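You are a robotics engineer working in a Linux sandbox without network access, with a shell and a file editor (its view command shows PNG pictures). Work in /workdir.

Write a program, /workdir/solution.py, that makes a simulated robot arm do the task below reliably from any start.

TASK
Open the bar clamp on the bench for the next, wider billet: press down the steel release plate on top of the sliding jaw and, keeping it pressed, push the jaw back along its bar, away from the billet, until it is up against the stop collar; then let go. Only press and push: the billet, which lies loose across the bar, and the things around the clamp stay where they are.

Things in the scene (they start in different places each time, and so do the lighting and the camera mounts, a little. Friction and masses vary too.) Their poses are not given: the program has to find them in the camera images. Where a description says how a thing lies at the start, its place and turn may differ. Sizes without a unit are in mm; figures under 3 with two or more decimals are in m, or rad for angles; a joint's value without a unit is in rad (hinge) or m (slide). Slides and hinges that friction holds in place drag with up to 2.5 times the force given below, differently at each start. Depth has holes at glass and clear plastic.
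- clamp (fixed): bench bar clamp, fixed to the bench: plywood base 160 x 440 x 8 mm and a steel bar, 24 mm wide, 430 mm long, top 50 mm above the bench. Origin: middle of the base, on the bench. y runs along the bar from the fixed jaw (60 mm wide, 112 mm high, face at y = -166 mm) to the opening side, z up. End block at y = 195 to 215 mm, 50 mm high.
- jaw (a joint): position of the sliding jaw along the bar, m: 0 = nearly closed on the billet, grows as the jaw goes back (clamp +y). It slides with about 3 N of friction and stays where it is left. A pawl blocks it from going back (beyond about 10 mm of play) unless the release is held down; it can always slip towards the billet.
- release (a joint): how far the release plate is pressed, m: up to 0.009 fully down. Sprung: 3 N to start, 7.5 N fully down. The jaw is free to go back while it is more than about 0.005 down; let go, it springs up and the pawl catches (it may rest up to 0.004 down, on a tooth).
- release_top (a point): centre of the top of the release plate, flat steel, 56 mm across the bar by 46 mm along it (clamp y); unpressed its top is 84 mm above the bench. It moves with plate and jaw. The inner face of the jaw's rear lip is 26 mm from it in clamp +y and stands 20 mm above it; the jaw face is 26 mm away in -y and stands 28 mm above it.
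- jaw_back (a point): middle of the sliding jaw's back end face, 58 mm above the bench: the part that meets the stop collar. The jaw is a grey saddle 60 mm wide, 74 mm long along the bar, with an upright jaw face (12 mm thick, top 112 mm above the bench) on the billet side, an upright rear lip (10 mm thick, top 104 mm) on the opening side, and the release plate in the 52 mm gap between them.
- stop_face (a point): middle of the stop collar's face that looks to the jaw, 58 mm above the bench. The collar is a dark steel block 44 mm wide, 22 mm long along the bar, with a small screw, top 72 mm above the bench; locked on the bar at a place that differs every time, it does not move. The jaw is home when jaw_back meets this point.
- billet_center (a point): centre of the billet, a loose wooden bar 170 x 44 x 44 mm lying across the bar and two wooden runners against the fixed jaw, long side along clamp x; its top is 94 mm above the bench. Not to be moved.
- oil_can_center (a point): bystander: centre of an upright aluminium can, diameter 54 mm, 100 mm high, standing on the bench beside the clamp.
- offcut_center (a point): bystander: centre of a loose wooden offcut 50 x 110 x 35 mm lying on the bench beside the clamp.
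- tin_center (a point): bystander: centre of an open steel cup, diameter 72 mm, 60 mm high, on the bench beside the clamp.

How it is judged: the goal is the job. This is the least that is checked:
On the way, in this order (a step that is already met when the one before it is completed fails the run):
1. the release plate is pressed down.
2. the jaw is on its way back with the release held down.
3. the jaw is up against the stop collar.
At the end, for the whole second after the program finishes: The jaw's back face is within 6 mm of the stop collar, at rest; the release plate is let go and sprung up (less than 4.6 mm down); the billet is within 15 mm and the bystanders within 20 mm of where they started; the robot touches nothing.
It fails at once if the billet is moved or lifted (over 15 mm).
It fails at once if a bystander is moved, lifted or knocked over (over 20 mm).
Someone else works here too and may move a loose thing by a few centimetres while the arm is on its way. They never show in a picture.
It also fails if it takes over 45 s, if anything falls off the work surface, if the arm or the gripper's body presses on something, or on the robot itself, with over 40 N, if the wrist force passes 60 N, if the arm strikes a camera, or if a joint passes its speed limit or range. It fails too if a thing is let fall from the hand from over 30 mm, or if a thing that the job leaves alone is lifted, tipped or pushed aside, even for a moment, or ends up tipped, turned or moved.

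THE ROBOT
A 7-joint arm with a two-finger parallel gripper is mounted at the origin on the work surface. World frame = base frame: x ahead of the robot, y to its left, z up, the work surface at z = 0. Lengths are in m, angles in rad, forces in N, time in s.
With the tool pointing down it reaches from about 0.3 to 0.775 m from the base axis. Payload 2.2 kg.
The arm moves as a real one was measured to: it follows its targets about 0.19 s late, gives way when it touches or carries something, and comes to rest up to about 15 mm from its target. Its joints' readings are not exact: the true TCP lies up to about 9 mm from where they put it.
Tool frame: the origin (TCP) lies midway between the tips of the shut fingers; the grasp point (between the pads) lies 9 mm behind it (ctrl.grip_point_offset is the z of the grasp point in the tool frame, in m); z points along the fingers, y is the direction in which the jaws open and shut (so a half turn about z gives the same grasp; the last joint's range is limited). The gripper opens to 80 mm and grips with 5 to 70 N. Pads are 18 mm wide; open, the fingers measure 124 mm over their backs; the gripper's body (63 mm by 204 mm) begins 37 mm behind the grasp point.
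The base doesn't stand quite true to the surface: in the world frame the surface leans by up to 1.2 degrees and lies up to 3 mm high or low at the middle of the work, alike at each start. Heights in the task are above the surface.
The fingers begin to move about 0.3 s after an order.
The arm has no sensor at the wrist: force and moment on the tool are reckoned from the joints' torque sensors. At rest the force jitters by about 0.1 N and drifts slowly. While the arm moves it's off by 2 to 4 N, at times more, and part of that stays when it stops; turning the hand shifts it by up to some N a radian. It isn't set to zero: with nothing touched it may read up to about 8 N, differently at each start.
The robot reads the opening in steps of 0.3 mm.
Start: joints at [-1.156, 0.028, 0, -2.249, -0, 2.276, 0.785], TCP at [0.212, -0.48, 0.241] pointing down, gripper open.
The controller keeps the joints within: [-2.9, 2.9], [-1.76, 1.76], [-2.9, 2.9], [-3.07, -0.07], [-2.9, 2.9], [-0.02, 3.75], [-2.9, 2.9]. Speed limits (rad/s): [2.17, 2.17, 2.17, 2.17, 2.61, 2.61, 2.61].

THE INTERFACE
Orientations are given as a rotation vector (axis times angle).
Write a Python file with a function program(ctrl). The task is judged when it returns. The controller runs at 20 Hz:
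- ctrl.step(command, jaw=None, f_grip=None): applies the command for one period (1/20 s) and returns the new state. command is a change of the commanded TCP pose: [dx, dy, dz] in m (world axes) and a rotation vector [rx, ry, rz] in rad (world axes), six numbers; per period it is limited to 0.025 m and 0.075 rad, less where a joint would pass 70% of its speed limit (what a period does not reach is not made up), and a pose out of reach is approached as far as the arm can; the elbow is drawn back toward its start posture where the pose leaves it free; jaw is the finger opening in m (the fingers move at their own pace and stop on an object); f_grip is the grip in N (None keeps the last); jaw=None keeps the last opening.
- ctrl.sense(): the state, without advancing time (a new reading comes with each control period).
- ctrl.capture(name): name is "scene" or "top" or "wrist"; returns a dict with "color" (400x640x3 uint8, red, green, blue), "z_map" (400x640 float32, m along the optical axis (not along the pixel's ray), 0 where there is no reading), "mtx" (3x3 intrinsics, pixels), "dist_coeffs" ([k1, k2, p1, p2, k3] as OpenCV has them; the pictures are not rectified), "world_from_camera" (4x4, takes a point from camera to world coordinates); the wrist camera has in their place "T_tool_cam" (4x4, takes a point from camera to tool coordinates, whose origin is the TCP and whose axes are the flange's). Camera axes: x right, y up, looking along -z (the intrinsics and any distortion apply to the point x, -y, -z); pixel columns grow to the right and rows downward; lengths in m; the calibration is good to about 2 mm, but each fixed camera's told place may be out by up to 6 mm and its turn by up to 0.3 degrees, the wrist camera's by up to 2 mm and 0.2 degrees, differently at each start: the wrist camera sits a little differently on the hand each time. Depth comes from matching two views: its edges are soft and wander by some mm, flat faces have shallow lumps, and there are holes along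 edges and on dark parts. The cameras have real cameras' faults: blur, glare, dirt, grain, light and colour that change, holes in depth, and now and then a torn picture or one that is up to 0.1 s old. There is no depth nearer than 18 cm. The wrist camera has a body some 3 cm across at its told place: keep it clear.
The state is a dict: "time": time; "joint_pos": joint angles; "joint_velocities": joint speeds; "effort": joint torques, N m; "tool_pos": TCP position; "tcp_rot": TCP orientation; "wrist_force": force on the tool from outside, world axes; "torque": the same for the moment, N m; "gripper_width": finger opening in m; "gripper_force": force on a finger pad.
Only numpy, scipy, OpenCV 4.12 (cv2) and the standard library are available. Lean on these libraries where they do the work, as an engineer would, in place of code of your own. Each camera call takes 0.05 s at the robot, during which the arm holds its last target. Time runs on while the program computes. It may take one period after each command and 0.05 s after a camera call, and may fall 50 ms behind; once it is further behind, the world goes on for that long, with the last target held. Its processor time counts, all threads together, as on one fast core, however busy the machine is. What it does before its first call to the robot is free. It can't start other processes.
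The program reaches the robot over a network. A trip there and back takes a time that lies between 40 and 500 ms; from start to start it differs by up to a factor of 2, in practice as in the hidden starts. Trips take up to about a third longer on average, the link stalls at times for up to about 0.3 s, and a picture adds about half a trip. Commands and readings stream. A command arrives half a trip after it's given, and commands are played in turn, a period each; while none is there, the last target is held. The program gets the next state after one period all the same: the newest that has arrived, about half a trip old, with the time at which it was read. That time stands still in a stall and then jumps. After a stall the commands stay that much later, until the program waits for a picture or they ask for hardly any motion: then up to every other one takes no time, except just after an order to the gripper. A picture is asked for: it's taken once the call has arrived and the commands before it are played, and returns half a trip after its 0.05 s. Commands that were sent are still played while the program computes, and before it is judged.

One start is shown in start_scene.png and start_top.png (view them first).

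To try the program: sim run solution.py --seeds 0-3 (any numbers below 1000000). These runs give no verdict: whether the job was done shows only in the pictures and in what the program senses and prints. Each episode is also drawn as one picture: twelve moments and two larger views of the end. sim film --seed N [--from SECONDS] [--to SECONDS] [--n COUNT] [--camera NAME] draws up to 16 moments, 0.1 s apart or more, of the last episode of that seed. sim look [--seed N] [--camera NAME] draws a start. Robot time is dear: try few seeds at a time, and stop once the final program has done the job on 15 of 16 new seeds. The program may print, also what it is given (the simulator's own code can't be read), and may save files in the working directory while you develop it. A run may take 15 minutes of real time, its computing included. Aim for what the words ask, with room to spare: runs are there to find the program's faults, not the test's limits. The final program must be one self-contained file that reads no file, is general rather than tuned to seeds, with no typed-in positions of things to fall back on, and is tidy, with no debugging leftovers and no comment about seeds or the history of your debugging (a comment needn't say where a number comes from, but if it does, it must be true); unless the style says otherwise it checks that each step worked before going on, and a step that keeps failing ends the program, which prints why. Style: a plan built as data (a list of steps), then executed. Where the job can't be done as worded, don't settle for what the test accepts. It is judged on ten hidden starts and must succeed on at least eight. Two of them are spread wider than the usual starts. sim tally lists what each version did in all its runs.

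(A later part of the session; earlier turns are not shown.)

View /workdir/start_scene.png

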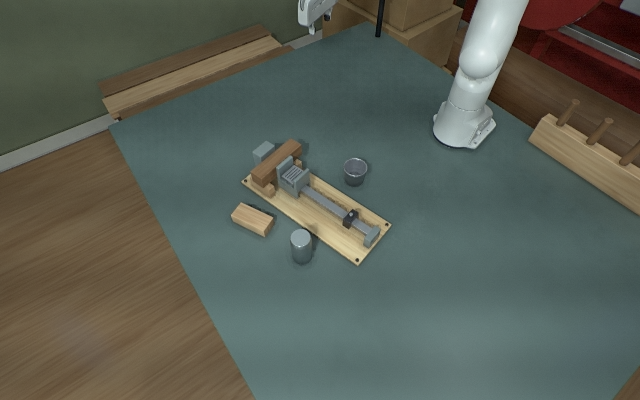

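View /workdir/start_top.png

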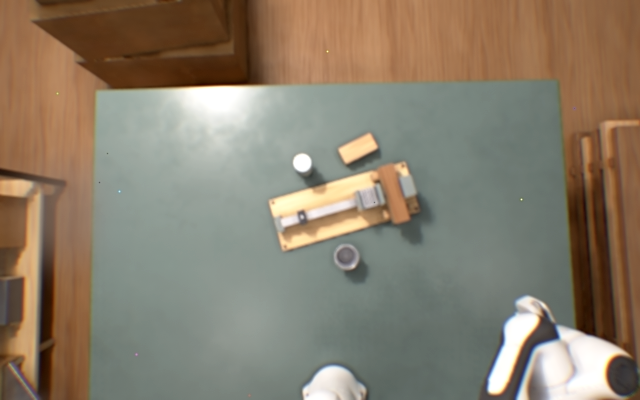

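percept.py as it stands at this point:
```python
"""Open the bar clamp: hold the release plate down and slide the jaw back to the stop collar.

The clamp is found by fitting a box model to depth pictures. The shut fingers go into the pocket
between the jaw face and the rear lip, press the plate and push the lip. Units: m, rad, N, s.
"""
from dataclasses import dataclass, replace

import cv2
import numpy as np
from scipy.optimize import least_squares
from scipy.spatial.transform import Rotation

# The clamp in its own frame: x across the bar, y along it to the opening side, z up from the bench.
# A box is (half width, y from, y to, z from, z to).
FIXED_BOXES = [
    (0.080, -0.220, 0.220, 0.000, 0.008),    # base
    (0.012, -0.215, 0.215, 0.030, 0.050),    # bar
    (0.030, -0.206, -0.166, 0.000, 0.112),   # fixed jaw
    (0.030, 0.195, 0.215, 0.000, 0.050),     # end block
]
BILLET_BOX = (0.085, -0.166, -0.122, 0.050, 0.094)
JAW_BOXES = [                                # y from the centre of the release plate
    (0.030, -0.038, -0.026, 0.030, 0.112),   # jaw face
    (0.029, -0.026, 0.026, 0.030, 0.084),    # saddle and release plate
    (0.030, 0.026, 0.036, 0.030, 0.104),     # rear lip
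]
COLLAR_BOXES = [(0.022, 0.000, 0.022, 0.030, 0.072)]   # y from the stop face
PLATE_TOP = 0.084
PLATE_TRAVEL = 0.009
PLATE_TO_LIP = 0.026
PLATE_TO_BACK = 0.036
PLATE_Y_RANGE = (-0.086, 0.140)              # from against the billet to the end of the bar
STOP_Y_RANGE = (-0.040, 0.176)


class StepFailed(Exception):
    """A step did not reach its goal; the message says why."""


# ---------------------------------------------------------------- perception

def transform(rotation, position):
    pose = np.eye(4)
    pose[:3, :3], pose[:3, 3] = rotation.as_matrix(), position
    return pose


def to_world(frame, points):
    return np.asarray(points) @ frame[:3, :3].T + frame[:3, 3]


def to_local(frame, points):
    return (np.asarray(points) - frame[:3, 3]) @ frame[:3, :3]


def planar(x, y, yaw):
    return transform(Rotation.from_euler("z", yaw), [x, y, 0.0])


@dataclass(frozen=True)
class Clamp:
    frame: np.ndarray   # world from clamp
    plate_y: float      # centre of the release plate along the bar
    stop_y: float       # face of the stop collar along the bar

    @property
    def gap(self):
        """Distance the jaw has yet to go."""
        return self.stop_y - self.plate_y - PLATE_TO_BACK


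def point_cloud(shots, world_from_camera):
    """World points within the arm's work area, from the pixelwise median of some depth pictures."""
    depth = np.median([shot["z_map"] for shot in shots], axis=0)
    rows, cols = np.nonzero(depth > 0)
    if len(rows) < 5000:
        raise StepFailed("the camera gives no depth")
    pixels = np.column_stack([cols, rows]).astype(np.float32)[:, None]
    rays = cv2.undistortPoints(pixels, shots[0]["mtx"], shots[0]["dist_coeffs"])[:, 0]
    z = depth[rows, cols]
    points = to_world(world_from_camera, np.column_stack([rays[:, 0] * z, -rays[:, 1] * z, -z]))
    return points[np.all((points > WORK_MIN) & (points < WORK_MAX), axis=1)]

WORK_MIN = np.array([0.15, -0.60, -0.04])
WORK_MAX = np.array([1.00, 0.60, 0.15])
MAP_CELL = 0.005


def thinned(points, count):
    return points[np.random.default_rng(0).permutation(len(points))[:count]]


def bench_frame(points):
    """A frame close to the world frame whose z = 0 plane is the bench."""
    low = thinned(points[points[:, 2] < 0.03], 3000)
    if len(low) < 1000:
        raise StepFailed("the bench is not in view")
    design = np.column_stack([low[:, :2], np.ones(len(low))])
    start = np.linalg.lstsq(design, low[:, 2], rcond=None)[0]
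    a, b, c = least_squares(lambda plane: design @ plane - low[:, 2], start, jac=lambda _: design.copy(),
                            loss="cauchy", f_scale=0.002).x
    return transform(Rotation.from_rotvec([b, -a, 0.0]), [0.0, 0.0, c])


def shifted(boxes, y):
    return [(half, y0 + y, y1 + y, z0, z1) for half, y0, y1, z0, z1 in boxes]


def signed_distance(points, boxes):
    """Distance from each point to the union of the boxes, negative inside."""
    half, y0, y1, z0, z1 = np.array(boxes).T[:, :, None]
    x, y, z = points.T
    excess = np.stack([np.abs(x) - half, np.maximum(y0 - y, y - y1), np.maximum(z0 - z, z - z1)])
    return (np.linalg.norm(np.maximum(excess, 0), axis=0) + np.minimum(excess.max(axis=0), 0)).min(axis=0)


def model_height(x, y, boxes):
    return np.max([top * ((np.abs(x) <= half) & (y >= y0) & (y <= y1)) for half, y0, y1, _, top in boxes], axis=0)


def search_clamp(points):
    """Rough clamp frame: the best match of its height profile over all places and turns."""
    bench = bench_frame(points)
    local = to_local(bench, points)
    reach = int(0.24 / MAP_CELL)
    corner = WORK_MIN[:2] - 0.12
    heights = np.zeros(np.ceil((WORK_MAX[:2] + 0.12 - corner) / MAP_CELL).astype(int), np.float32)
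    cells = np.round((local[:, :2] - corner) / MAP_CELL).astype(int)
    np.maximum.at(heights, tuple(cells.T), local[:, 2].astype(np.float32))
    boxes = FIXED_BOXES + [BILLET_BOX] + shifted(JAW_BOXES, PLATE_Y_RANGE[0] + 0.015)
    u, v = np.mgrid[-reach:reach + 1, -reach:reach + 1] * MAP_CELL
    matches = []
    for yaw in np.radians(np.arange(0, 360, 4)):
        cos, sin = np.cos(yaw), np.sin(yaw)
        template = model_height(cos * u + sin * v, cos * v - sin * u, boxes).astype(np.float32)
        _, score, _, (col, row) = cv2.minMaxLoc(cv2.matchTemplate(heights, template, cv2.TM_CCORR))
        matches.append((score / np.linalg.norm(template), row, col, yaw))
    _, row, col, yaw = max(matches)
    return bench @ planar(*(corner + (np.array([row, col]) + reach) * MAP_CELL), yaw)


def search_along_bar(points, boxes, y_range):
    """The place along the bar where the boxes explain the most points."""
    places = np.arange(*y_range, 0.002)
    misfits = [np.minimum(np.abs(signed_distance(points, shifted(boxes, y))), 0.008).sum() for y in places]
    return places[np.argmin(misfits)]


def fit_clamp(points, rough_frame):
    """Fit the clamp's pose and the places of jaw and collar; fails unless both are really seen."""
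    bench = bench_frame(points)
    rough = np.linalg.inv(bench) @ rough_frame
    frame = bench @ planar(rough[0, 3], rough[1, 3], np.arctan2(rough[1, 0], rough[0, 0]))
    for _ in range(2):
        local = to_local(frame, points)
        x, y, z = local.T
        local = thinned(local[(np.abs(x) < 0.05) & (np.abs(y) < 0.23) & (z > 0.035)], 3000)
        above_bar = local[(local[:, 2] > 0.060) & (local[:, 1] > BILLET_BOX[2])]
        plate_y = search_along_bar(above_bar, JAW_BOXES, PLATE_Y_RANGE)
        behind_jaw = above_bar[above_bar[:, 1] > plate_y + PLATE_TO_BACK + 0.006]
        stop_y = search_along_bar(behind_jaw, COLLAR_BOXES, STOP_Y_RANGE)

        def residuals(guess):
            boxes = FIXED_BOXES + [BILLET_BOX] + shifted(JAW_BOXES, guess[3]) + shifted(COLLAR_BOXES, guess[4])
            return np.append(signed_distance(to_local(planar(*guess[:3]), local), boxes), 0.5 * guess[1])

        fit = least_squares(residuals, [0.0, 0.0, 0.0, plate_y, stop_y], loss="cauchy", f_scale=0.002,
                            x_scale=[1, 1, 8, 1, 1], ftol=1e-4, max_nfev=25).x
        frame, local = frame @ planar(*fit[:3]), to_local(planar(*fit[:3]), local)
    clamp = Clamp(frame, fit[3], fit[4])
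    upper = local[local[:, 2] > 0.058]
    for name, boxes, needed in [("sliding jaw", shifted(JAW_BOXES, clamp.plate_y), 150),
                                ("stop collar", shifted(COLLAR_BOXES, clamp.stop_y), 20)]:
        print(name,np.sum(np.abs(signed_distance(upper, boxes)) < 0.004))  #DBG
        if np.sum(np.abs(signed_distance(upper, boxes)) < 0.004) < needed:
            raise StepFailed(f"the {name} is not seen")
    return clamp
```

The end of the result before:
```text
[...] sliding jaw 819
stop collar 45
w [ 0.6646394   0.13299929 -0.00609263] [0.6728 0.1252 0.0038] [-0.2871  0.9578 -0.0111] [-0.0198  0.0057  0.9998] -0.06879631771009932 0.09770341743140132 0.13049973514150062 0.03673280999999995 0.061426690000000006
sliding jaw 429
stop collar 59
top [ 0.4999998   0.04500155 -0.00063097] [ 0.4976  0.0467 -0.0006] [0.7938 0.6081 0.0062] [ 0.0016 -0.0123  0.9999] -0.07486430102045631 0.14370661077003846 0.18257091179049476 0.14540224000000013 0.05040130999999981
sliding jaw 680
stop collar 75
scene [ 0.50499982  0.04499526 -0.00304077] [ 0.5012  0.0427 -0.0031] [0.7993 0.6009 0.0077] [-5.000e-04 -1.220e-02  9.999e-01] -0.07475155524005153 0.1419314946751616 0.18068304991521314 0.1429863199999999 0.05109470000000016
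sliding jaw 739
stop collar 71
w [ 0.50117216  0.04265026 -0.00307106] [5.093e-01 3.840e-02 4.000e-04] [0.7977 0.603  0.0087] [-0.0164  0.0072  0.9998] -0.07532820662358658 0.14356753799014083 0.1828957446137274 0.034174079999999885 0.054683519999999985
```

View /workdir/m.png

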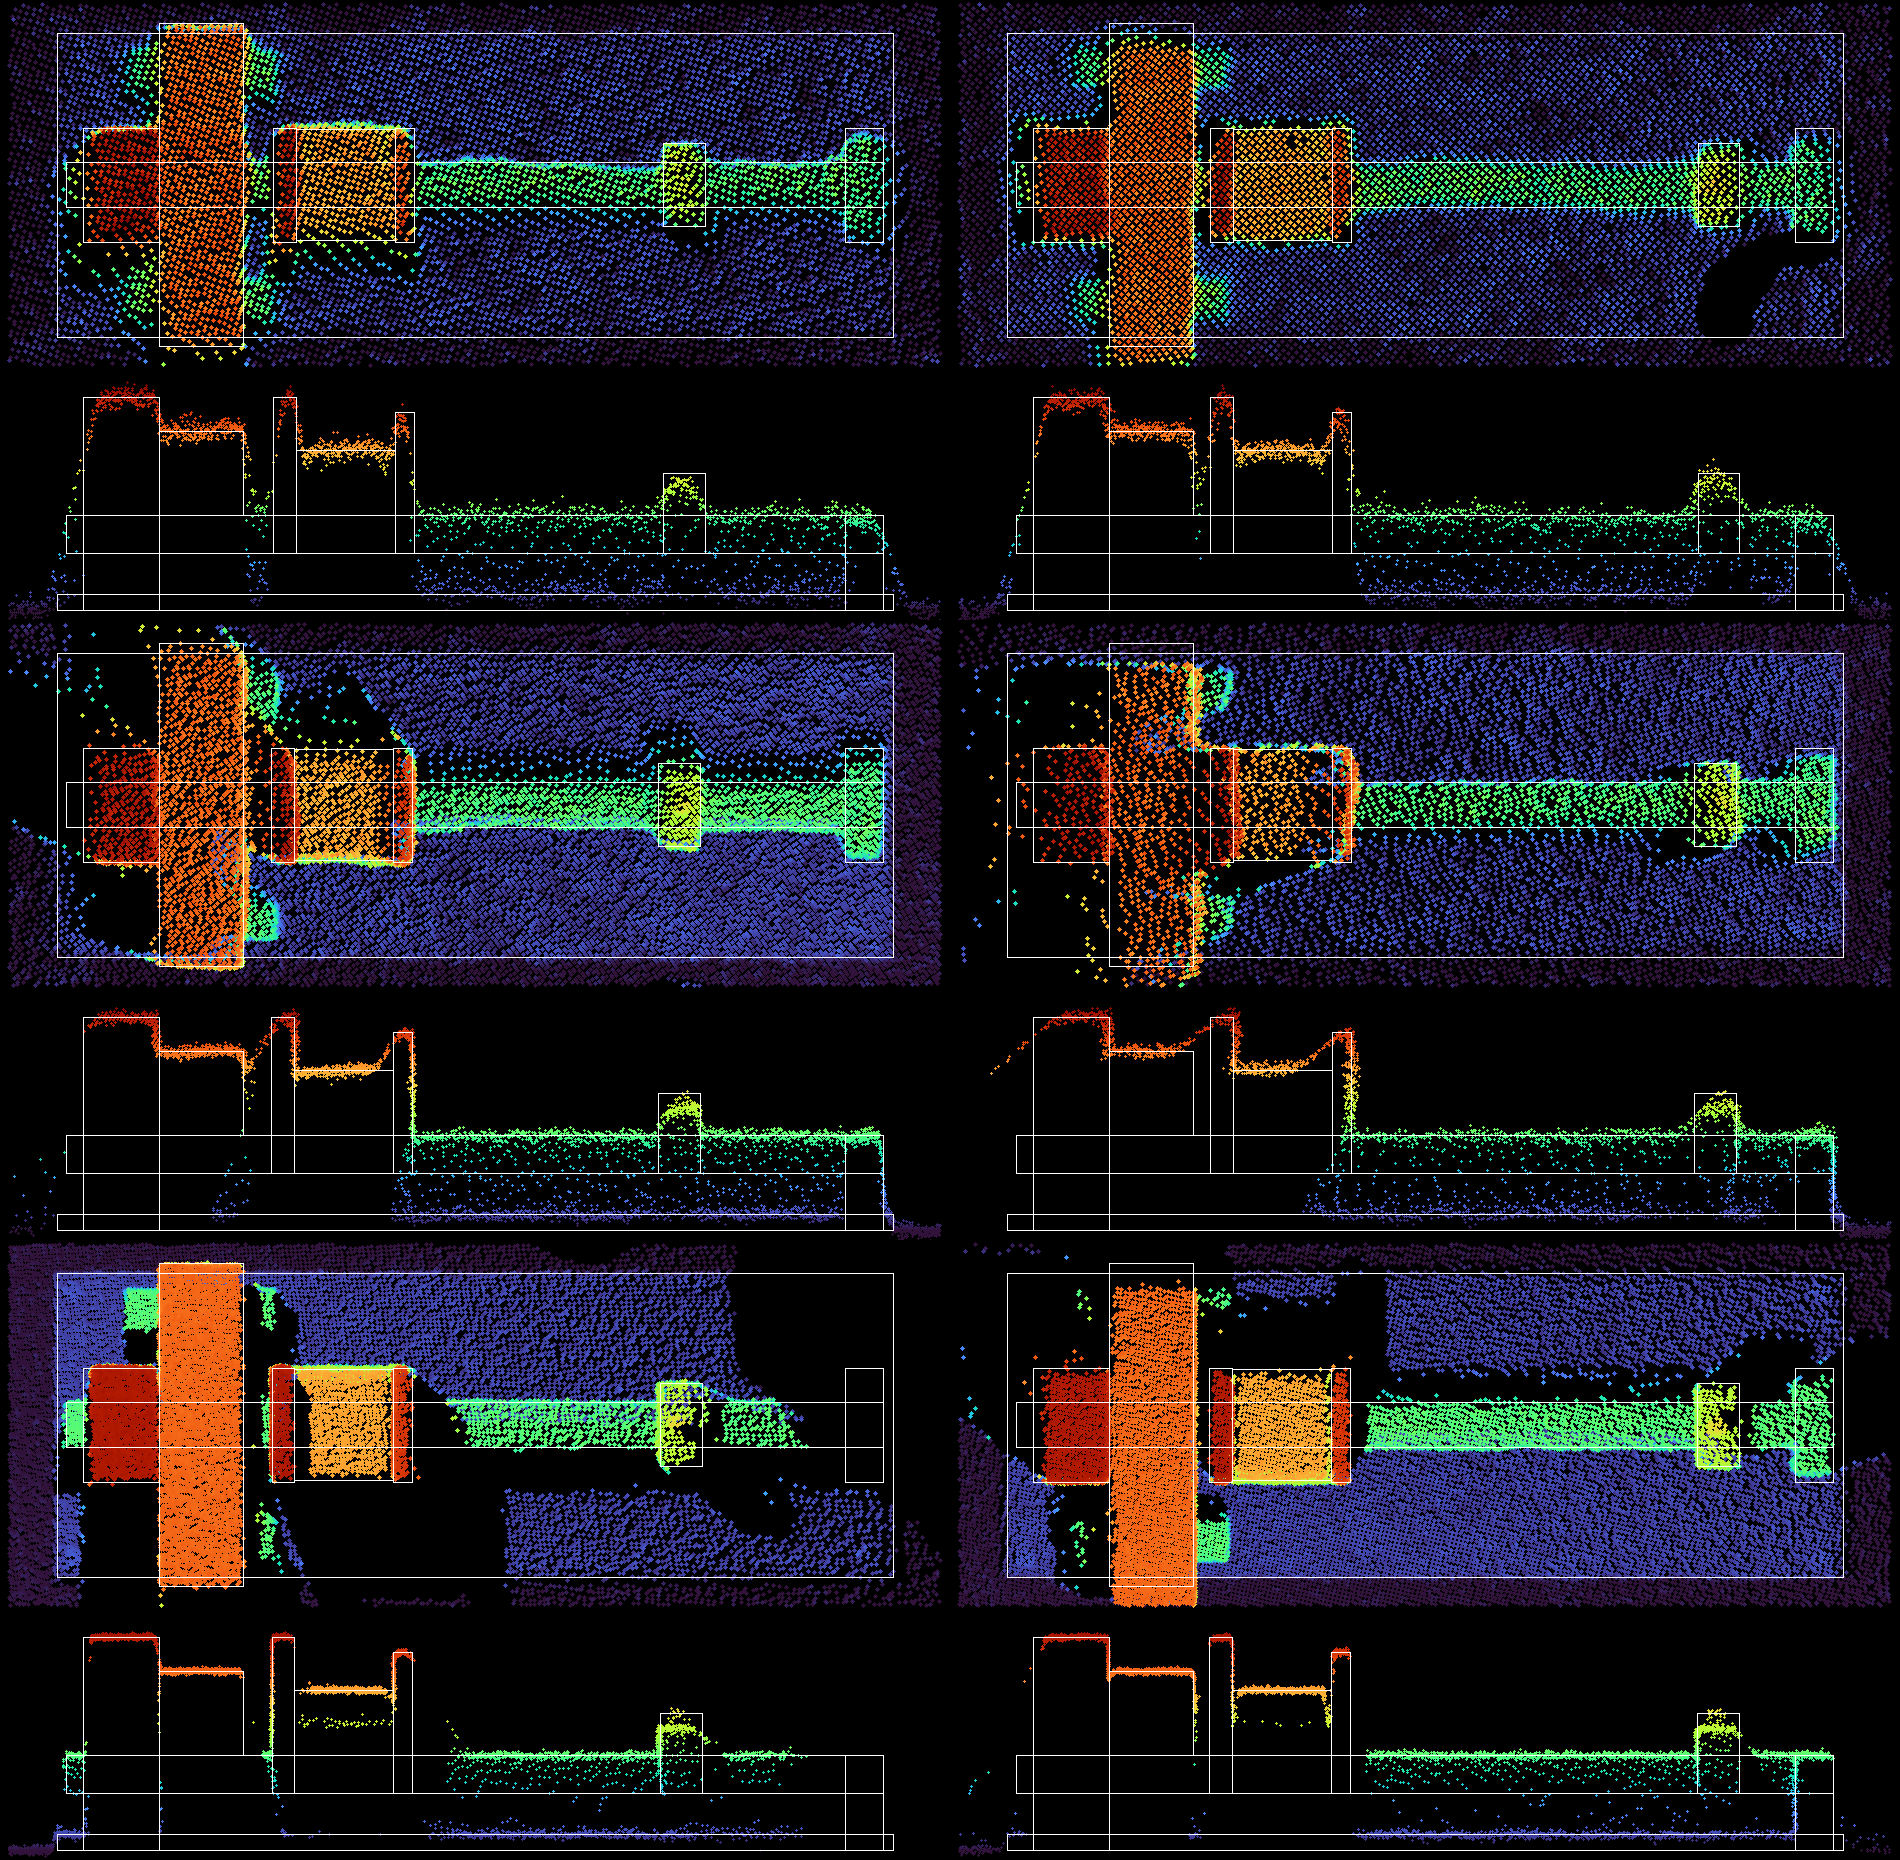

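```bash
cd /workdir; python3 - <<'E'
s=open('percept.py').read()
s=s.replace('''COLLAR_BOXES = [(0.022, 0.000, 0.022, 0.030, 0.072)]   # y from the stop face
''','''COLLAR_BOXES = [                             # y from the stop face
    (0.022, 0.000, 0.022, 0.030, 0.064),     # block
    (0.005, 0.006, 0.016, 0.060, 0.072),     # screw
]
''')
s=s.replace('''
WORK_MIN = np.array([0.15, -0.60, -0.04])
WORK_MAX = np.array([1.00, 0.60, 0.15])
MAP_CELL = 0.005
''','')
s=s.replace('''STOP_Y_RANGE = (-0.040, 0.176)
''','''STOP_Y_RANGE = (-0.040, 0.176)

WORK_MIN = np.array([0.15, -0.60, -0.04])    # the part of the world that is searched
WORK_MAX = np.array([1.00, 0.60, 0.15])
MAP_CELL = 0.005

PERIOD = 0.05
FINGER_HALF_WIDTH = 0.009
VIEW_HEIGHT = 0.26       # TCP above the bench for wrist pictures
VIEW_REACH = 0.68        # furthest viewpoint from the base axis
HOVER_HEIGHT = 0.130     # TCP above the bench, clear of the whole clamp
PRESS_OFFSET = 0.005     # the fingers press this far from the plate's centre towards the lip
PRESS_FORCE = 15.0       # twice what holds the plate fully down
SEAT_FORCE = 18.0        # push along the bar, well above the jaw's friction
FORCE_LIMIT = 38.0
HOME_GAP = 0.003         # largest seen gap that counts as up against the collar
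TIME_LIMIT = 42.0
''')
s=s.replace("from dataclasses import dataclass, replace","from dataclasses import dataclass, replace\nfrom typing import Callable")
s=''.join(l for l in s.splitlines(True) if '#DBG' not in l)
s+='''

# ---------------------------------------------------------------- motion

class Arm:
    """Keeps track of the commanded pose, which the controller only takes changes of."""

    def __init__(self, ctrl):
        self.ctrl = ctrl
        self.state = ctrl.sense()
        self.target_position = self.position
        self.target_rotation = self.rotation
        self.force_bias = np.array(self.state["wrist_force"])

    @property
    def time(self):
        return self.state["time"]

    @property
    def position(self):
        return np.array(self.state["tool_pos"])

    @property
    def rotation(self):
        return Rotation.from_rotvec(self.state["tcp_rot"])

    @property
    def force(self):
        return self.state["wrist_force"] - self.force_bias

    def step(self, shift=(0.0, 0.0, 0.0), turn=(0.0, 0.0, 0.0)):
        self.state = self.ctrl.step([*shift, *turn], jaw=0.0, f_grip=40.0)
        self.target_position = self.target_position + shift
        self.target_rotation = Rotation.from_rotvec(turn) * self.target_rotation

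    def settle(self):
        """Wait until fresh readings show the arm at rest."""
        track = []
        for _ in range(40):
            self.step()
            track.append((self.time, self.position))
            then, there = track[max(len(track) - 4, 0)]
            if len(track) >= 8 and self.time - then > 0.1 and np.linalg.norm(self.position - there) < 0.0005:
                return

    def tare(self):
        readings = []
        for _ in range(4):
            self.step()
            readings.append(self.state["wrist_force"])
        self.force_bias = np.mean(readings, axis=0)

    def glide(self, position, rotation=None, spin=0.0, speed=0.25):
        """Move the target smoothly to a pose, getting there by a turn of `spin` about the vertical."""
        start, start_rotation = self.target_position, self.target_rotation
        spun = Rotation.from_euler("z", spin) * start_rotation
        rest = np.zeros(3) if rotation is None else (spun.inv() * rotation).as_rotvec()
        duration = max(np.linalg.norm(position - start) / speed, (abs(spin) + np.linalg.norm(rest)) / 0.8, 0.3)
        for t in np.linspace(0, 1, int(duration / PERIOD) + 2)[1:]:
            share = t * t * (3 - 2 * t)
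            now = Rotation.from_euler("z", share * spin) * start_rotation * Rotation.from_rotvec(share * rest)
            self.step(start + share * (position - start) - self.target_position,
                      (now * self.target_rotation.inv()).as_rotvec())

    def move_to(self, position, rotation, tolerance, spin=0.0):
        """Go to a pose in free space and trim away the distance by which the arm stops short."""
        self.glide(position, rotation, spin)
        self.settle()
        for _ in range(3):
            if np.linalg.norm(position - self.position) < tolerance:
                return
            self.glide(self.target_position + np.clip(position - self.position, -0.02, 0.02))
            self.settle()
        miss = np.linalg.norm(position - self.position)
        if miss > 2 * tolerance:
            raise StepFailed(f"the arm stops {miss * 1000:.0f} mm from its goal")


def heading(vector):
    return np.arctan2(vector[1], vector[0])


# ---------------------------------------------------------------- the job

class Job:
    """The actions of the plan and what they know about the clamp."""

    def __init__(self, ctrl):
        self.ctrl = ctrl
        self.arm = Arm(ctrl)
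        self.clamp = None
        self.bench_normal = None
        self.hand_rotation = None

    @property
    def tip(self):
        """The TCP in the clamp frame."""
        return to_local(self.clamp.frame, self.arm.position)

    @property
    def load(self):
        """The force on the fingers in the clamp frame."""
        return self.arm.force @ self.clamp.frame[:3, :3]

    def creep(self, velocity):
        """One guarded period of motion at a velocity given in the clamp frame."""
        self.arm.step(self.clamp.frame[:3, :3] @ velocity * PERIOD)
        if np.linalg.norm(self.load) > FORCE_LIMIT:
            raise StepFailed(f"the force on the fingers passed {FORCE_LIMIT:.0f} N")
        if self.arm.time > TIME_LIMIT:
            raise StepFailed("time is up")

    def pressing_rate(self):
        """The upward speed that brings the force on the plate to PRESS_FORCE."""
        return np.clip(0.0015 * (self.load[2] - PRESS_FORCE), -0.02, 0.02)

    def find_clamp(self):
        """Locate the clamp with the first fixed camera that shows it well."""
        reasons = []
        for camera in ("top", "scene"):
            shots = [self.ctrl.capture(camera) for _ in range(3)]
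            try:
                points = point_cloud(shots, shots[0]["world_from_camera"])
                self.clamp = fit_clamp(points, search_clamp(points))
                self.bench_normal = self.clamp.frame[:3, 2]
                return
            except StepFailed as reason:
                reasons.append(f"{camera} camera: {reason}")
        raise StepFailed("; ".join(reasons))

    def go_to_viewpoint(self):
        """Bring the hand above the clamp, across the bar, whichever way round suits the last joint."""
        arm, frame = self.arm, self.clamp.frame
        spot = to_world(frame, [0.0, 0.01, VIEW_HEIGHT])
        spot[:2] *= min(1.0, VIEW_REACH / np.linalg.norm(spot[:2]))
        hand_heading = heading(arm.target_rotation.apply([1, 0, 0]))
        centring_spin = arm.state["joint_pos"][6] + heading(spot) - heading(arm.position)
        spin = heading(frame[:3, 1]) - hand_heading
        half_turns = np.round((centring_spin - spin) / np.pi)
        in_clamp = Rotation.from_euler("xz", [np.pi, np.pi / 2 + half_turns * np.pi])
        self.hand_rotation = Rotation.from_matrix(frame[:3, :3]) * in_clamp
        arm.move_to(spot, self.hand_rotation, tolerance=0.02, spin=spin + half_turns * np.pi)

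    def measure_clamp(self):
        """Fit the clamp as the wrist camera sees it, so that the arm's own position error cancels."""
        shots = [self.ctrl.capture("wrist") for _ in range(3)]
        self.arm.step()
        tcp = self.arm.position
        points = point_cloud(shots, transform(self.arm.rotation, tcp) @ shots[0]["T_tool_cam"])
        # The joint readings misjudge the hand's tilt: turn the points about the TCP until the bench agrees.
        tilt = Rotation.from_rotvec(np.cross(bench_frame(points)[:3, 2], self.bench_normal))
        self.clamp = fit_clamp(tilt.apply(points - tcp) + tcp, self.clamp.frame)

    def hover_over_plate(self):
        spot = to_world(self.clamp.frame, [0.0, self.clamp.plate_y + PRESS_OFFSET, HOVER_HEIGHT])
        self.arm.move_to(spot, self.hand_rotation, tolerance=0.003)
        if self.arm.state["gripper_width"] > 0.005:
            raise StepFailed("the fingers are not shut")
        self.arm.tare()

    def press_release(self):
        """Lower the fingers into the pocket until the plate is fully down."""
        aim = np.array([0.0, self.clamp.plate_y + PRESS_OFFSET])
        for _ in range(int(8.0 / PERIOD)):
            above_plate = self.tip[2] - PLATE_TOP
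            if self.load[2] > 0.85 * PRESS_FORCE:
                if above_plate > -0.003:
                    raise StepFailed(f"the fingers are stopped {above_plate * 1000:+.0f} mm from the plate's top")
                return
            if above_plate < -PLATE_TRAVEL - 0.008:
                raise StepFailed("the fingers missed the plate")
            rate = -0.035 if above_plate > 0.015 and self.load[2] < 5.0 else self.pressing_rate()
            self.creep([*(aim - self.tip[:2]), rate])
        raise StepFailed("the plate does not push back")

    def push_jaw(self):
        """Keep the plate down and push along the bar until the jaw stands still under SEAT_FORCE."""
        first_touch = self.tip[1] + self.clamp.gap   # where the fingers are at home if they do not slip
        track = []
        for _ in range(int(15.0 / PERIOD)):
            x, y, _ = self.tip
            push = -self.load[1]
            if not track or self.arm.time > track[-1][0]:
                track.append((self.arm.time, y, push))
            recent = np.array(track[-8:])
            if len(recent) == 8 and np.ptp(recent[:, 1]) < 0.001 and recent[:, 2].min() > 0.8 * SEAT_FORCE:
                if y < first_touch - 0.008:
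                    raise StepFailed(f"the jaw is stuck {(first_touch - y) * 1000:.0f} mm or more before the collar")
                return
            if y > self.clamp.stop_y:
                raise StepFailed("the fingers have left the jaw")
            top_speed = min(np.clip(1.5 * (first_touch - y), 0.02, 0.05), 0.005 * len(track))
            self.creep([-x, np.clip(0.004 * (SEAT_FORCE - push), -0.02, top_speed), self.pressing_rate()])
        raise StepFailed("the jaw does not come to a stop")

    def let_go(self):
        """Ease off the push, then rise straight out of the pocket."""
        frame = self.clamp.frame
        x, y, _ = self.tip
        _, target_y, target_z = to_local(frame, self.arm.target_position)
        y += 0.2 * (target_y - y)
        self.arm.glide(to_world(frame, [x, y, target_z]), speed=0.03)
        self.arm.glide(to_world(frame, [x, y, HOVER_HEIGHT + 0.02]), speed=0.07)
        self.arm.settle()
        if self.tip[2] < HOVER_HEIGHT - 0.005:
            raise StepFailed("the fingers are not clear of the jaw")

    def check_jaw_home(self):
        if self.clamp.gap > HOME_GAP:
            raise StepFailed(f"the jaw is {self.clamp.gap * 1000:.1f} mm from the collar")


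@dataclass(frozen=True)
class Step:
    name: str
    action: Callable[[Job], None]
    retry_from: str   # the step to go back to when this one fails
    tries: int = 3


PLAN = [
    Step("find the clamp", Job.find_clamp, retry_from="find the clamp"),
    Step("go above it", Job.go_to_viewpoint, retry_from="go above it"),
    Step("measure it", Job.measure_clamp, retry_from="go above it"),
    Step("hover over the plate", Job.hover_over_plate, retry_from="go above it"),
    Step("press the release", Job.press_release, retry_from="go above it"),
    Step("push the jaw back", Job.push_jaw, retry_from="go above it"),
    Step("let go", Job.let_go, retry_from="let go"),
    Step("withdraw", Job.go_to_viewpoint, retry_from="withdraw"),
    Step("measure again", Job.measure_clamp, retry_from="withdraw"),
    Step("check the jaw", Job.check_jaw_home, retry_from="hover over the plate", tries=2),
]


def execute(plan, job):
    """Run the steps in turn; True if they all worked."""
    names = [step.name for step in plan]
    failures = dict.fromkeys(names, 0)
    index = 0
    while index < len(plan):
        step = plan[index]
        try:
            if job.arm.time > TIME_LIMIT:
                raise StepFailed("time is up")
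            step.action(job)
            index += 1
        except StepFailed as reason:
            print(f"Step '{step.name}' failed: {reason}.")
            if job.clamp is not None and job.tip[2] < HOVER_HEIGHT - 0.005:
                job.let_go()
            failures[step.name] += 1
            if failures[step.name] >= step.tries or job.arm.time > TIME_LIMIT:
                print("Giving up.")
                return False
            index = names.index(step.retry_from)
    return True


def program(ctrl):
    job = Job(ctrl)
    if execute(PLAN, job):
        print(f"The clamp is open: the jaw is seen {job.clamp.gap * 1000:.1f} mm from the collar.")
'''
open('solution.py','w').write(s)
E
cat > dbg_tail.py <<'E'

import pickle
VERB=False
def program(ctrl):
    LOG=[];CAP=[];CL=[]
    class C:
        def sense(s): return ctrl.sense()
        def step(s,*a,**k):
            st=ctrl.step(*a,**k)
            if job.clamp is not None:
                f=job.clamp.frame
                er=(Rotation.from_rotvec(st['tcp_rot'])*job.arm.target_rotation.inv()).as_rotvec()@f[:3,:3]
                LOG.append((cur[0],st['time'],to_local(f,st['tool_pos']),to_local(f,job.arm.target_position),(st['wrist_force']-job.arm.force_bias)@f[:3,:3],er,st['joint_pos']))
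            return st
        def capture(s,n):
            c=ctrl.capture(n); CAP.append((n,c,ctrl.sense())); return c
    job=Job(C()); cur=['']
    def wrap(st):
        def a(j):
            cur[0]=st.name; n=len(LOG)
            try: st.action(j)
            finally:
                c=j.clamp
                if c is not None and st.name[:4] in('find','meas'):
                    CL.append(c); print(f"{ctrl.sense()['time']:.1f} {st.name} o={c.frame[:3,3].round(3)} yaw={np.degrees(heading(c.frame[:3,1])):.1f} plate={c.plate_y*1e3:.1f} stop={c.stop_y*1e3:.1f} gap={c.gap*1e3:.1f}")
                elif st.name[:4] in('pres','push'):
                    L=np.array([np.r_[l[2]*1e3,l[4]] for l in LOG[n:]])
                    print(f"{j.arm.time:.1f} {st.name} tip={(j.tip*1e3).round(1)} F={j.load.round(1)}", (f"x {L[:,0].min():.1f}..{L[:,0].max():.1f} z {L[:,2].min():.1f}..{L[:,2].max():.1f} Fz {L[:,5].min():.1f}..{L[:,5].max():.1f} Fy med {np.median(L[:,4]):.1f} stop-tip {(c.stop_y-j.tip[1])*1e3:.1f}" if st.name[:4]=='push' else ''))
        return Step(st.name,a,st.retry_from,st.tries)
    print('RESULT',execute([wrap(s) for s in PLAN],job))
    k=int(CAP[0][1]['color'].astype(int).sum()%100000); print('key',k)
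    C().capture('scene')
    pickle.dump((LOG,CAP,[(c.frame,c.plate_y,c.stop_y) for c in CL]),open(f'data/r_{k}.pkl','wb'))
E
cat > lg.py <<'E'
import pickle,sys,numpy as np
np.set_printoptions(suppress=True,linewidth=200)
L,_,_=pickle.load(open(f'data/r_{sys.argv[1]}.pkl','rb'))
for l in L[::int(sys.argv[2])]:
    if l[0][:2] not in('go','wi'): print(l[0][:5],f'{l[1]:.2f}',(l[2]*1e3).round(1),(l[3]*1e3).round(1),l[4].round(1),np.degrees(l[5]).round(1))
E
cat solution.py dbg_tail.py > dbg.py; sim run dbg.py --seeds 0
```

```text
seed 0: ran (23.6 s, 0.32 s of it while the program computed)
  peaks (forces smoothed over 0.04 s; joint_speed as a share of its limit): {'wrist_N': 23.4, 'joint_speed': 0.39}
  printed:
    0.5 find the clamp o=[ 0.606 -0.018  0.001] yaw=50.5 plate=-72.2 stop=142.8 gap=179.0
    4.3 measure it o=[ 0.602 -0.024  0.004] yaw=50.6 plate=-71.7 stop=142.3 gap=178.0
    10.8 press the release tip=[ -3.2 -68.5  74.5] F=[-5.3 -5.1 12.8] 
    17.7 push the jaw back tip=[  6.5 119.9  75.3] F=[ -4.9 -17.5  15.4] x -3.2..7.1 z 74.4..75.4 Fz 7.6..22.7 Fy med -9.0 stop-tip 22.4
    22.2 measure again o=[ 0.602 -0.023  0.004] yaw=51.0 plate=104.9 stop=139.7 gap=-1.2
    RESULT True
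    key 93793
seed 0 drawn, picture: /workdir/pics/film_3_0.png
1 run
```

```bash
cd /workdir; python3 lg.py 93793 3
```

View /workdir/pics/film_3_0.png

```text
hover 4.45 [  0.4  17.  253.8] [ -0.4  15.6 255. ] [ -3.  -11.5  -0.4] [ 0.5 -0.6 -0.6]
hover 4.60 [  1.1  15.5 252.8] [ -0.3  -1.9 228.4] [ -2.7 -10.3   1.3] [ 0.4 -0.6 -0.6]
hover 4.75 [  1.6   3.1 237.5] [ -0.2 -29.7 186.2] [ -1.4 -10.1   2.4] [-0.2 -0.1 -0.5]
hover 4.90 [  3.2 -21.2 198.9] [ -0.1 -55.4 147.2] [ -1.4 -10.5   1. ] [-0.4 -0.  -0.4]
hover 5.05 [  2.4 -49.  153.8] [ -0.  -66.7 130. ] [ -0.9 -11.3  -0. ] [-0.6  0.4 -0.4]
hover 5.20 [  1.1 -66.6 126.7] [ -0.  -66.7 130. ] [ -1.5 -13.2  -0.3] [-0.7  0.9 -0.5]
hover 5.34 [  1.2 -68.7 123.3] [ -0.  -66.7 130. ] [ -1.5 -11.8   1. ] [-0.7  0.9 -0.5]
hover 5.50 [  1.2 -67.6 124.2] [ -0.1 -66.6 130.5] [ -1.3 -12.5   0.3] [-0.6  0.7 -0.4]
hover 5.65 [  0.9 -66.8 124.7] [ -1.  -65.5 134.7] [ -1.3 -12.9  -0.1] [-0.6  0.7 -0.4]
hover 5.80 [  1.1 -65.5 127. ] [ -1.3 -65.1 136.3] [ -1.3 -12.8  -1.2] [-0.5  0.5 -0.4]
hover 5.95 [  1.5 -64.2 129.9] [ -1.3 -65.1 136.3] [ -0.9 -12.5  -1.4] [-0.3  0.3 -0.4]
hover 6.09 [  1.6 -63.9 130.7] [ -1.3 -65.1 136.3] [ -1.2 -12.3  -1.7] [-0.3  0.2 -0.3]
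hover 6.25 [  1.7 -64.1 130.6] [ -1.4 -65.3 136.2] [ -1.2 -12.2  -1.6] [-0.3  0.2 -0.4]
hover 6.40 [  1.8 -64.3 130.5] [ -2.5 -67.1 135.8] [ -1.2 -11.9  -1.4] [-0.3  0.2 -0.4]
hover 6.55 [  2.1 -64.9 130.4] [ -2.9 -67.8 135.6] [ -1.4 -11.7  -1.1] [-0.3  0.2 -0.4]
hover 6.70 [  2.4 -65.6 130.2] [ -2.9 -67.8 135.6] [ -1.6 -11.1  -0.9] [-0.3  0.2 -0.4]
hover 6.85 [  2.5 -65.7 130.1] [ -2.9 -67.8 135.6] [ -1.7 -11.1  -0.8] [-0.3  0.2 -0.4]
hover 7.00 [  2.4 -65.6 130.1] [ -2.9 -67.8 135.6] [ -1.9 -11.2  -0.8] [-0.3  0.2 -0.4]
press 7.15 [  2.3 -65.6 130. ] [ -3.1 -67.9 133.8] [-0.  -0.1  0. ] [-0.4  0.3 -0.4]
press 7.30 [  1.8 -65.9 129.5] [ -3.4 -68.1 128.6] [0.7 0.  0.3] [-0.4  0.3 -0.4]
press 7.44 [ -0.  -67.1 127.6] [ -3.7 -68.2 123.3] [ 1.5 -0.1  0.6] [-0.6  0.5 -0.3]
press 7.60 [ -2.  -68.2 124.9] [ -3.7 -68.1 118.1] [1.9 0.7 1.1] [-0.6  0.5 -0.3]
press 7.75 [ -3.  -68.7 121.1] [ -3.4 -67.9 112.8] [1.4 0.9 1.2] [-0.6  0.5 -0.3]
press 7.90 [ -3.2 -68.7 115.9] [ -2.9 -67.6 107.6] [1.2 0.9 1.8] [-0.6  0.5 -0.3]
press 8.05 [ -3.2 -68.7 110.3] [ -2.4 -67.3 102.3] [1.1 0.9 1.8] [-0.6  0.5 -0.3]
press 8.20 [ -3.2 -68.7 104.7] [ -2.  -67.   97.1] [1.  0.5 2.1] [-0.6  0.5 -0.3]
press 8.35 [ -3.3 -68.7  99.4] [ -1.5 -66.7  91.8] [ 0.8 -0.4  2.8] [-0.5  0.5 -0.3]
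press 8.50 [ -3.5 -68.7  94.2] [ -1.  -66.4  87.4] [0.8 0.  2.5] [-0.5  0.5 -0.3]
press 8.65 [ -3.7 -68.8  89.4] [ -0.5 -66.1  84.6] [ 0.7 -0.4  2.3] [-0.5  0.6 -0.3]
press 8.79 [ -3.9 -68.9  86.1] [  0.1 -65.7  81.8] [ 0.7 -0.2  2.2] [-0.5  0.6 -0.3]
press 8.95 [ -3.8 -68.9  83.5] [  0.7 -65.4  78.9] [ 0.4 -0.5  2.3] [-0.5  0.6 -0.3]
press 9.10 [ -3.5 -68.7  81.2] [  1.2 -65.1  76. ] [-1.6 -1.8  5.4] [-0.5  0.6 -0.3]
press 9.25 [ -3.5 -68.7  81.1] [  1.8 -64.8  73.6] [-1.8 -2.3  6. ] [-0.5  0.6 -0.4]
press 9.40 [ -3.5 -68.7  80.7] [  2.3 -64.5  71.6] [-1.5 -2.2  6.1] [-0.5  0.6 -0.4]
press 9.55 [ -3.5 -68.7  79.5] [  2.8 -64.2  69.6] [-1.8 -2.5  6.5] [-0.5  0.6 -0.4]
press 9.70 [ -3.4 -68.7  78.3] [  3.3 -63.9  67.7] [-2.  -3.1  7.2] [-0.6  0.7 -0.4]
press 9.85 [ -3.4 -68.7  77.4] [  3.8 -63.6  65.9] [-2.1 -3.1  7.9] [-0.6  0.7 -0.4]
press 10.00 [ -3.4 -68.7  76.3] [  4.4 -63.3  64.3] [-2.5 -3.9  8.6] [-0.6  0.7 -0.4]
press 10.15 [ -3.4 -68.6  75.3] [  4.9 -63.   62.9] [-3.  -3.5  9.4] [-0.6  0.8 -0.4]
press 10.30 [ -3.3 -68.6  74.5] [  5.4 -62.7  61.6] [-4.4 -4.6 11. ] [-0.6  0.8 -0.4]
press 10.45 [ -3.3 -68.6  74.5] [  5.9 -62.4  60.6] [-4.6 -4.6 11.6] [-0.6  0.8 -0.4]
press 10.60 [ -3.3 -68.6  74.5] [  6.4 -62.1  59.9] [-4.6 -4.6 12. ] [-0.6  0.8 -0.4]
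press 10.75 [ -3.3 -68.6  74.5] [  6.8 -61.8  59.2] [-5.1 -4.9 12.4] [-0.7  0.8 -0.4]
push  10.90 [ -3.2 -68.5  74.5] [  7.3 -61.5  58.6] [-5.5 -5.1 13.1] [-0.7  0.8 -0.4]
push  11.04 [ -3.2 -68.5  74.5] [  7.8 -60.   58.2] [-5.9 -5.4 13.5] [-0.7  0.8 -0.4]
push  11.20 [ -3.2 -68.5  74.5] [  8.3 -56.3  57.8] [-6.6 -6.4 14.1] [-0.7  0.8 -0.4]
push  11.35 [ -3.1 -68.3  74.5] [  8.8 -50.4  57.6] [-7.7 -8.4 14.8] [-0.7  0.8 -0.4]
push  11.50 [ -3.1 -66.4  74.5] [  9.2 -44.5  57.5] [-8.1 -9.4 14. ] [-0.7  0.7 -0.2]
push  11.65 [ -3.1 -61.1  74.5] [  9.7 -39.3  57.3] [-8.6 -9.4 14. ] [-0.5  0.6  0.1]
push  11.80 [ -3.1 -54.7  74.5] [ 10.2 -34.1  57.1] [-8.6 -8.7 13.9] [-0.4  0.4  0.5]
push  11.95 [ -3.1 -48.8  74.4] [ 10.6 -28.7  56.8] [-8.3 -8.2 13.7] [-0.3  0.3  0.7]
push  12.10 [ -3.1 -43.5  74.5] [ 11.1 -23.   56.5] [-8.9 -8.9 13.7] [-0.3  0.4  0.7]
push  12.25 [ -3.  -38.   74.5] [ 11.6 -17.5  56.2] [-9.8 -8.7 14. ] [-0.3  0.4  0.7]
push  12.40 [ -3.  -32.3  74.5] [ 12.  -11.9  56. ] [-10.8  -9.   14.4] [-0.3  0.4  0.7]
push  12.55 [ -3.  -26.5  74.6] [12.5 -6.4 55.8] [-10.3  -8.3  14.7] [-0.3  0.5  0.8]
push  12.70 [ -3.  -20.8  74.6] [12.9 -0.5 55.7] [-10.6  -8.2  14.6] [-0.3  0.5  0.8]
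push  12.85 [ -3.  -15.1  74.6] [13.4  5.4 55.7] [-10.7  -8.   14.9] [-0.4  0.6  0.8]
push  13.00 [-3.  -9.1 74.6] [13.8 11.4 55.6] [-10.4  -8.4  15.1] [-0.4  0.6  0.8]
push  13.15 [-3.  -3.1 74.7] [14.3 17.  55.6] [-10.6  -8.3  15.1] [-0.4  0.7  0.8]
push  13.30 [-2.9  2.9 74.7] [14.7 22.8 55.7] [-10.9  -9.6  14.9] [-0.4  0.7  0.8]
push  13.45 [-2.9  8.8 74.8] [15.2 28.  55.7] [-12.6  -9.6  15.2] [-0.5  0.8  0.8]
push  13.60 [-2.9 14.5 74.8] [15.6 33.  55.7] [-12.4  -9.4  15.3] [-0.5  0.8  0.8]
push  13.75 [-2.9 19.8 74.8] [16.  38.1 55.8] [-11.8  -9.2  14.7] [-0.5  0.9  0.8]
push  13.90 [-2.9 25.  74.9] [16.5 43.4 55.7] [-13.1  -8.9  15.3] [-0.5  0.9  0.8]
push  14.05 [-2.8 30.2 74.9] [16.9 48.7 55.8] [-13.5  -8.8  15.1] [-0.5  1.   0.8]
push  14.20 [-2.8 35.6 74.9] [17.3 54.1 55.8] [-13.5  -9.1  15.2] [-0.6  1.   0.9]
push  14.35 [-2.8 41.  75. ] [17.7 59.5 55.9] [-13.5  -9.1  15.1] [-0.6  1.1  0.9]
push  14.50 [-2.8 46.6 75. ] [18.2 64.7 55.9] [-13.4  -9.3  15.4] [-0.6  1.1  0.9]
push  14.64 [-2.7 51.8 75.1] [18.6 69.8 56. ] [-13.2  -9.8  14.7] [-0.6  1.2  0.9]
push  14.80 [-2.7 57.5 75.1] [19.  74.9 55.9] [-13.4  -9.3  14.5] [-0.6  1.2  0.9]
push  14.94 [-2.7 62.4 75.1] [19.4 80.1 55.8] [-13.3  -9.2  14.6] [-0.7  1.3  0.9]
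push  15.10 [-2.1 68.2 75.2] [19.8 85.3 55.7] [-10.1  -8.7  12.6] [-0.6  1.2  0.9]
push  15.25 [ 1.1 73.2 75. ] [20.1 90.6 55.7] [-18.4  -9.6  22.7] [-0.5  1.1  0.8]
push  15.40 [ 3.2 78.2 75.4] [20.  96.2 55.5] [-6.1 -8.1  7.6] [-0.5  1.2  0.8]
push  15.55 [ 6.2 83.5 75.3] [ 19.4 101.5  54.9] [-4.7 -8.   7.8] [-0.3  1.   0.7]
push  15.70 [ 7.1 88.2 75.2] [ 18.5 107.   54.5] [-10.1  -8.7  14.5] [-0.3  0.9  0.6]
push  15.85 [ 6.9 94.2 75.2] [ 17.5 111.6  54.1] [-8.4 -9.2 13.7] [-0.2  0.7  0.6]
push  16.00 [ 6.9 99.9 75.2] [ 16.4 115.   53.8] [-8.6 -8.3 14.1] [-0.   0.6  0.6]
push  16.15 [  6.8 104.5  75.2] [ 15.4 118.   53.6] [-8.2 -8.4 14. ] [0.1 0.5 0.6]
push  16.30 [  6.8 108.1  75.2] [ 14.4 121.   53.4] [-7.7 -8.6 14.4] [0.1 0.5 0.6]
push  16.40 [  6.8 110.1  75.2] [ 13.4 124.   53.3] [-7.7 -9.1 14.4] [0.2 0.4 0.6]
push  16.60 [  6.7 114.   75.2] [ 12.3 127.   53.1] [-6.6 -8.2 14.2] [0.3 0.4 0.6]
push  16.75 [  6.7 116.8  75.2] [ 11.3 130.   52.9] [-6.7 -8.4 13.8] [0.3 0.3 0.5]
push  16.90 [  6.6 119.2  75.1] [ 10.3 133.   52.7] [ -5.8 -11.   16.4] [0.3 0.3 0.5]
push  17.05 [  6.6 119.3  75.2] [  9.4 136.   52.6] [ -5.6 -11.1  14.8] [0.  0.4 0.4]
push  17.19 [  6.6 119.4  75.2] [  8.4 139.   52.5] [ -5.6 -12.3  15.2] [-0.1  0.4  0.3]
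push  17.35 [  6.6 119.5  75.2] [  7.4 142.   52.6] [ -5.2 -14.   15.3] [-0.4  0.5  0.2]
push  17.49 [  6.5 119.7  75.3] [  6.4 144.4  52.6] [ -4.9 -15.7  15.4] [-0.6  0.6  0.1]
push  17.65 [  6.5 119.8  75.3] [  5.4 145.8  52.7] [ -4.8 -17.1  15.1] [-0.8  0.7 -0. ]
let g 17.79 [  6.5 119.9  75.3] [  4.4 146.4  52.8] [ -4.8 -17.5  15.4] [-0.9  0.7 -0.1]
let g 17.95 [  6.5 119.9  75.3] [  4.6 144.2  52.8] [ -4.5 -17.7  15.4] [-1.   0.7 -0.1]
let g 18.10 [  6.5 119.9  75.3] [  5.2 138.9  52.8] [ -4.9 -17.   15.5] [-1.   0.7 -0.1]
let g 18.25 [  6.6 119.8  75.3] [  5.8 132.6  52.8] [ -5.9 -16.   15.5] [-1.   0.7 -0.2]
let g 18.40 [  6.6 119.6  75.2] [  6.3 127.4  52.8] [ -6.2 -14.   17. ] [-1.   0.7 -0.2]
let g 18.54 [  6.7 119.4  75.1] [  6.5 125.2  52.8] [ -6.3 -12.2  17.7] [-1.   0.7 -0.2]
let g 18.70 [  6.6 119.3  75.1] [  6.5 125.2  55.9] [ -5.7 -10.8  17. ] [-1.   0.7 -0.2]
let g 18.85 [  6.6 119.3  75.2] [  6.5 125.2  64.3] [ -5.3 -10.4  15. ] [-1.   0.7 -0.2]
let g 19.00 [  6.6 119.3  75.4] [  6.5 125.2  76.5] [-4.2 -9.6 10.4] [-1.   0.7 -0.2]
let g 19.15 [  6.8 119.5  76. ] [  6.5 125.2  91. ] [-2.7 -7.   5.7] [-1.   0.6 -0.2]
let g 19.30 [  8.2 121.   81.9] [  6.5 125.2 106.6] [-1.5 -2.4  0.6] [-0.7  0.3 -0.2]
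let g 19.44 [ 10.4 123.7  91. ] [  6.5 125.2 121.7] [ 0.2 -1.2 -2.4] [-0.1 -0.3 -0.1]
let g 19.60 [ 12.2 125.8 103.9] [  6.5 125.2 134.8] [ 0.5  0.8 -1.6] [ 0.3 -0.8 -0.1]
let g 19.75 [ 12.5 126.3 118.7] [  6.5 125.2 144.6] [ 0.3  0.2 -0.6] [ 0.4 -0.9 -0.1]
let g 19.90 [ 12.3 126.4 132.3] [  6.5 125.2 149.6] [ 0.5 -0.1 -0.7] [ 0.4 -0.9 -0.1]
let g 20.05 [ 12.1 126.3 141.4] [  6.5 125.2 150. ] [ 0.1  0.2 -0.3] [ 0.4 -0.9 -0.1]
let g 20.20 [ 12.  126.2 144.6] [  6.5 125.2 150. ] [ 0.2  0.5 -0.5] [ 0.4 -0.9 -0.1]
```

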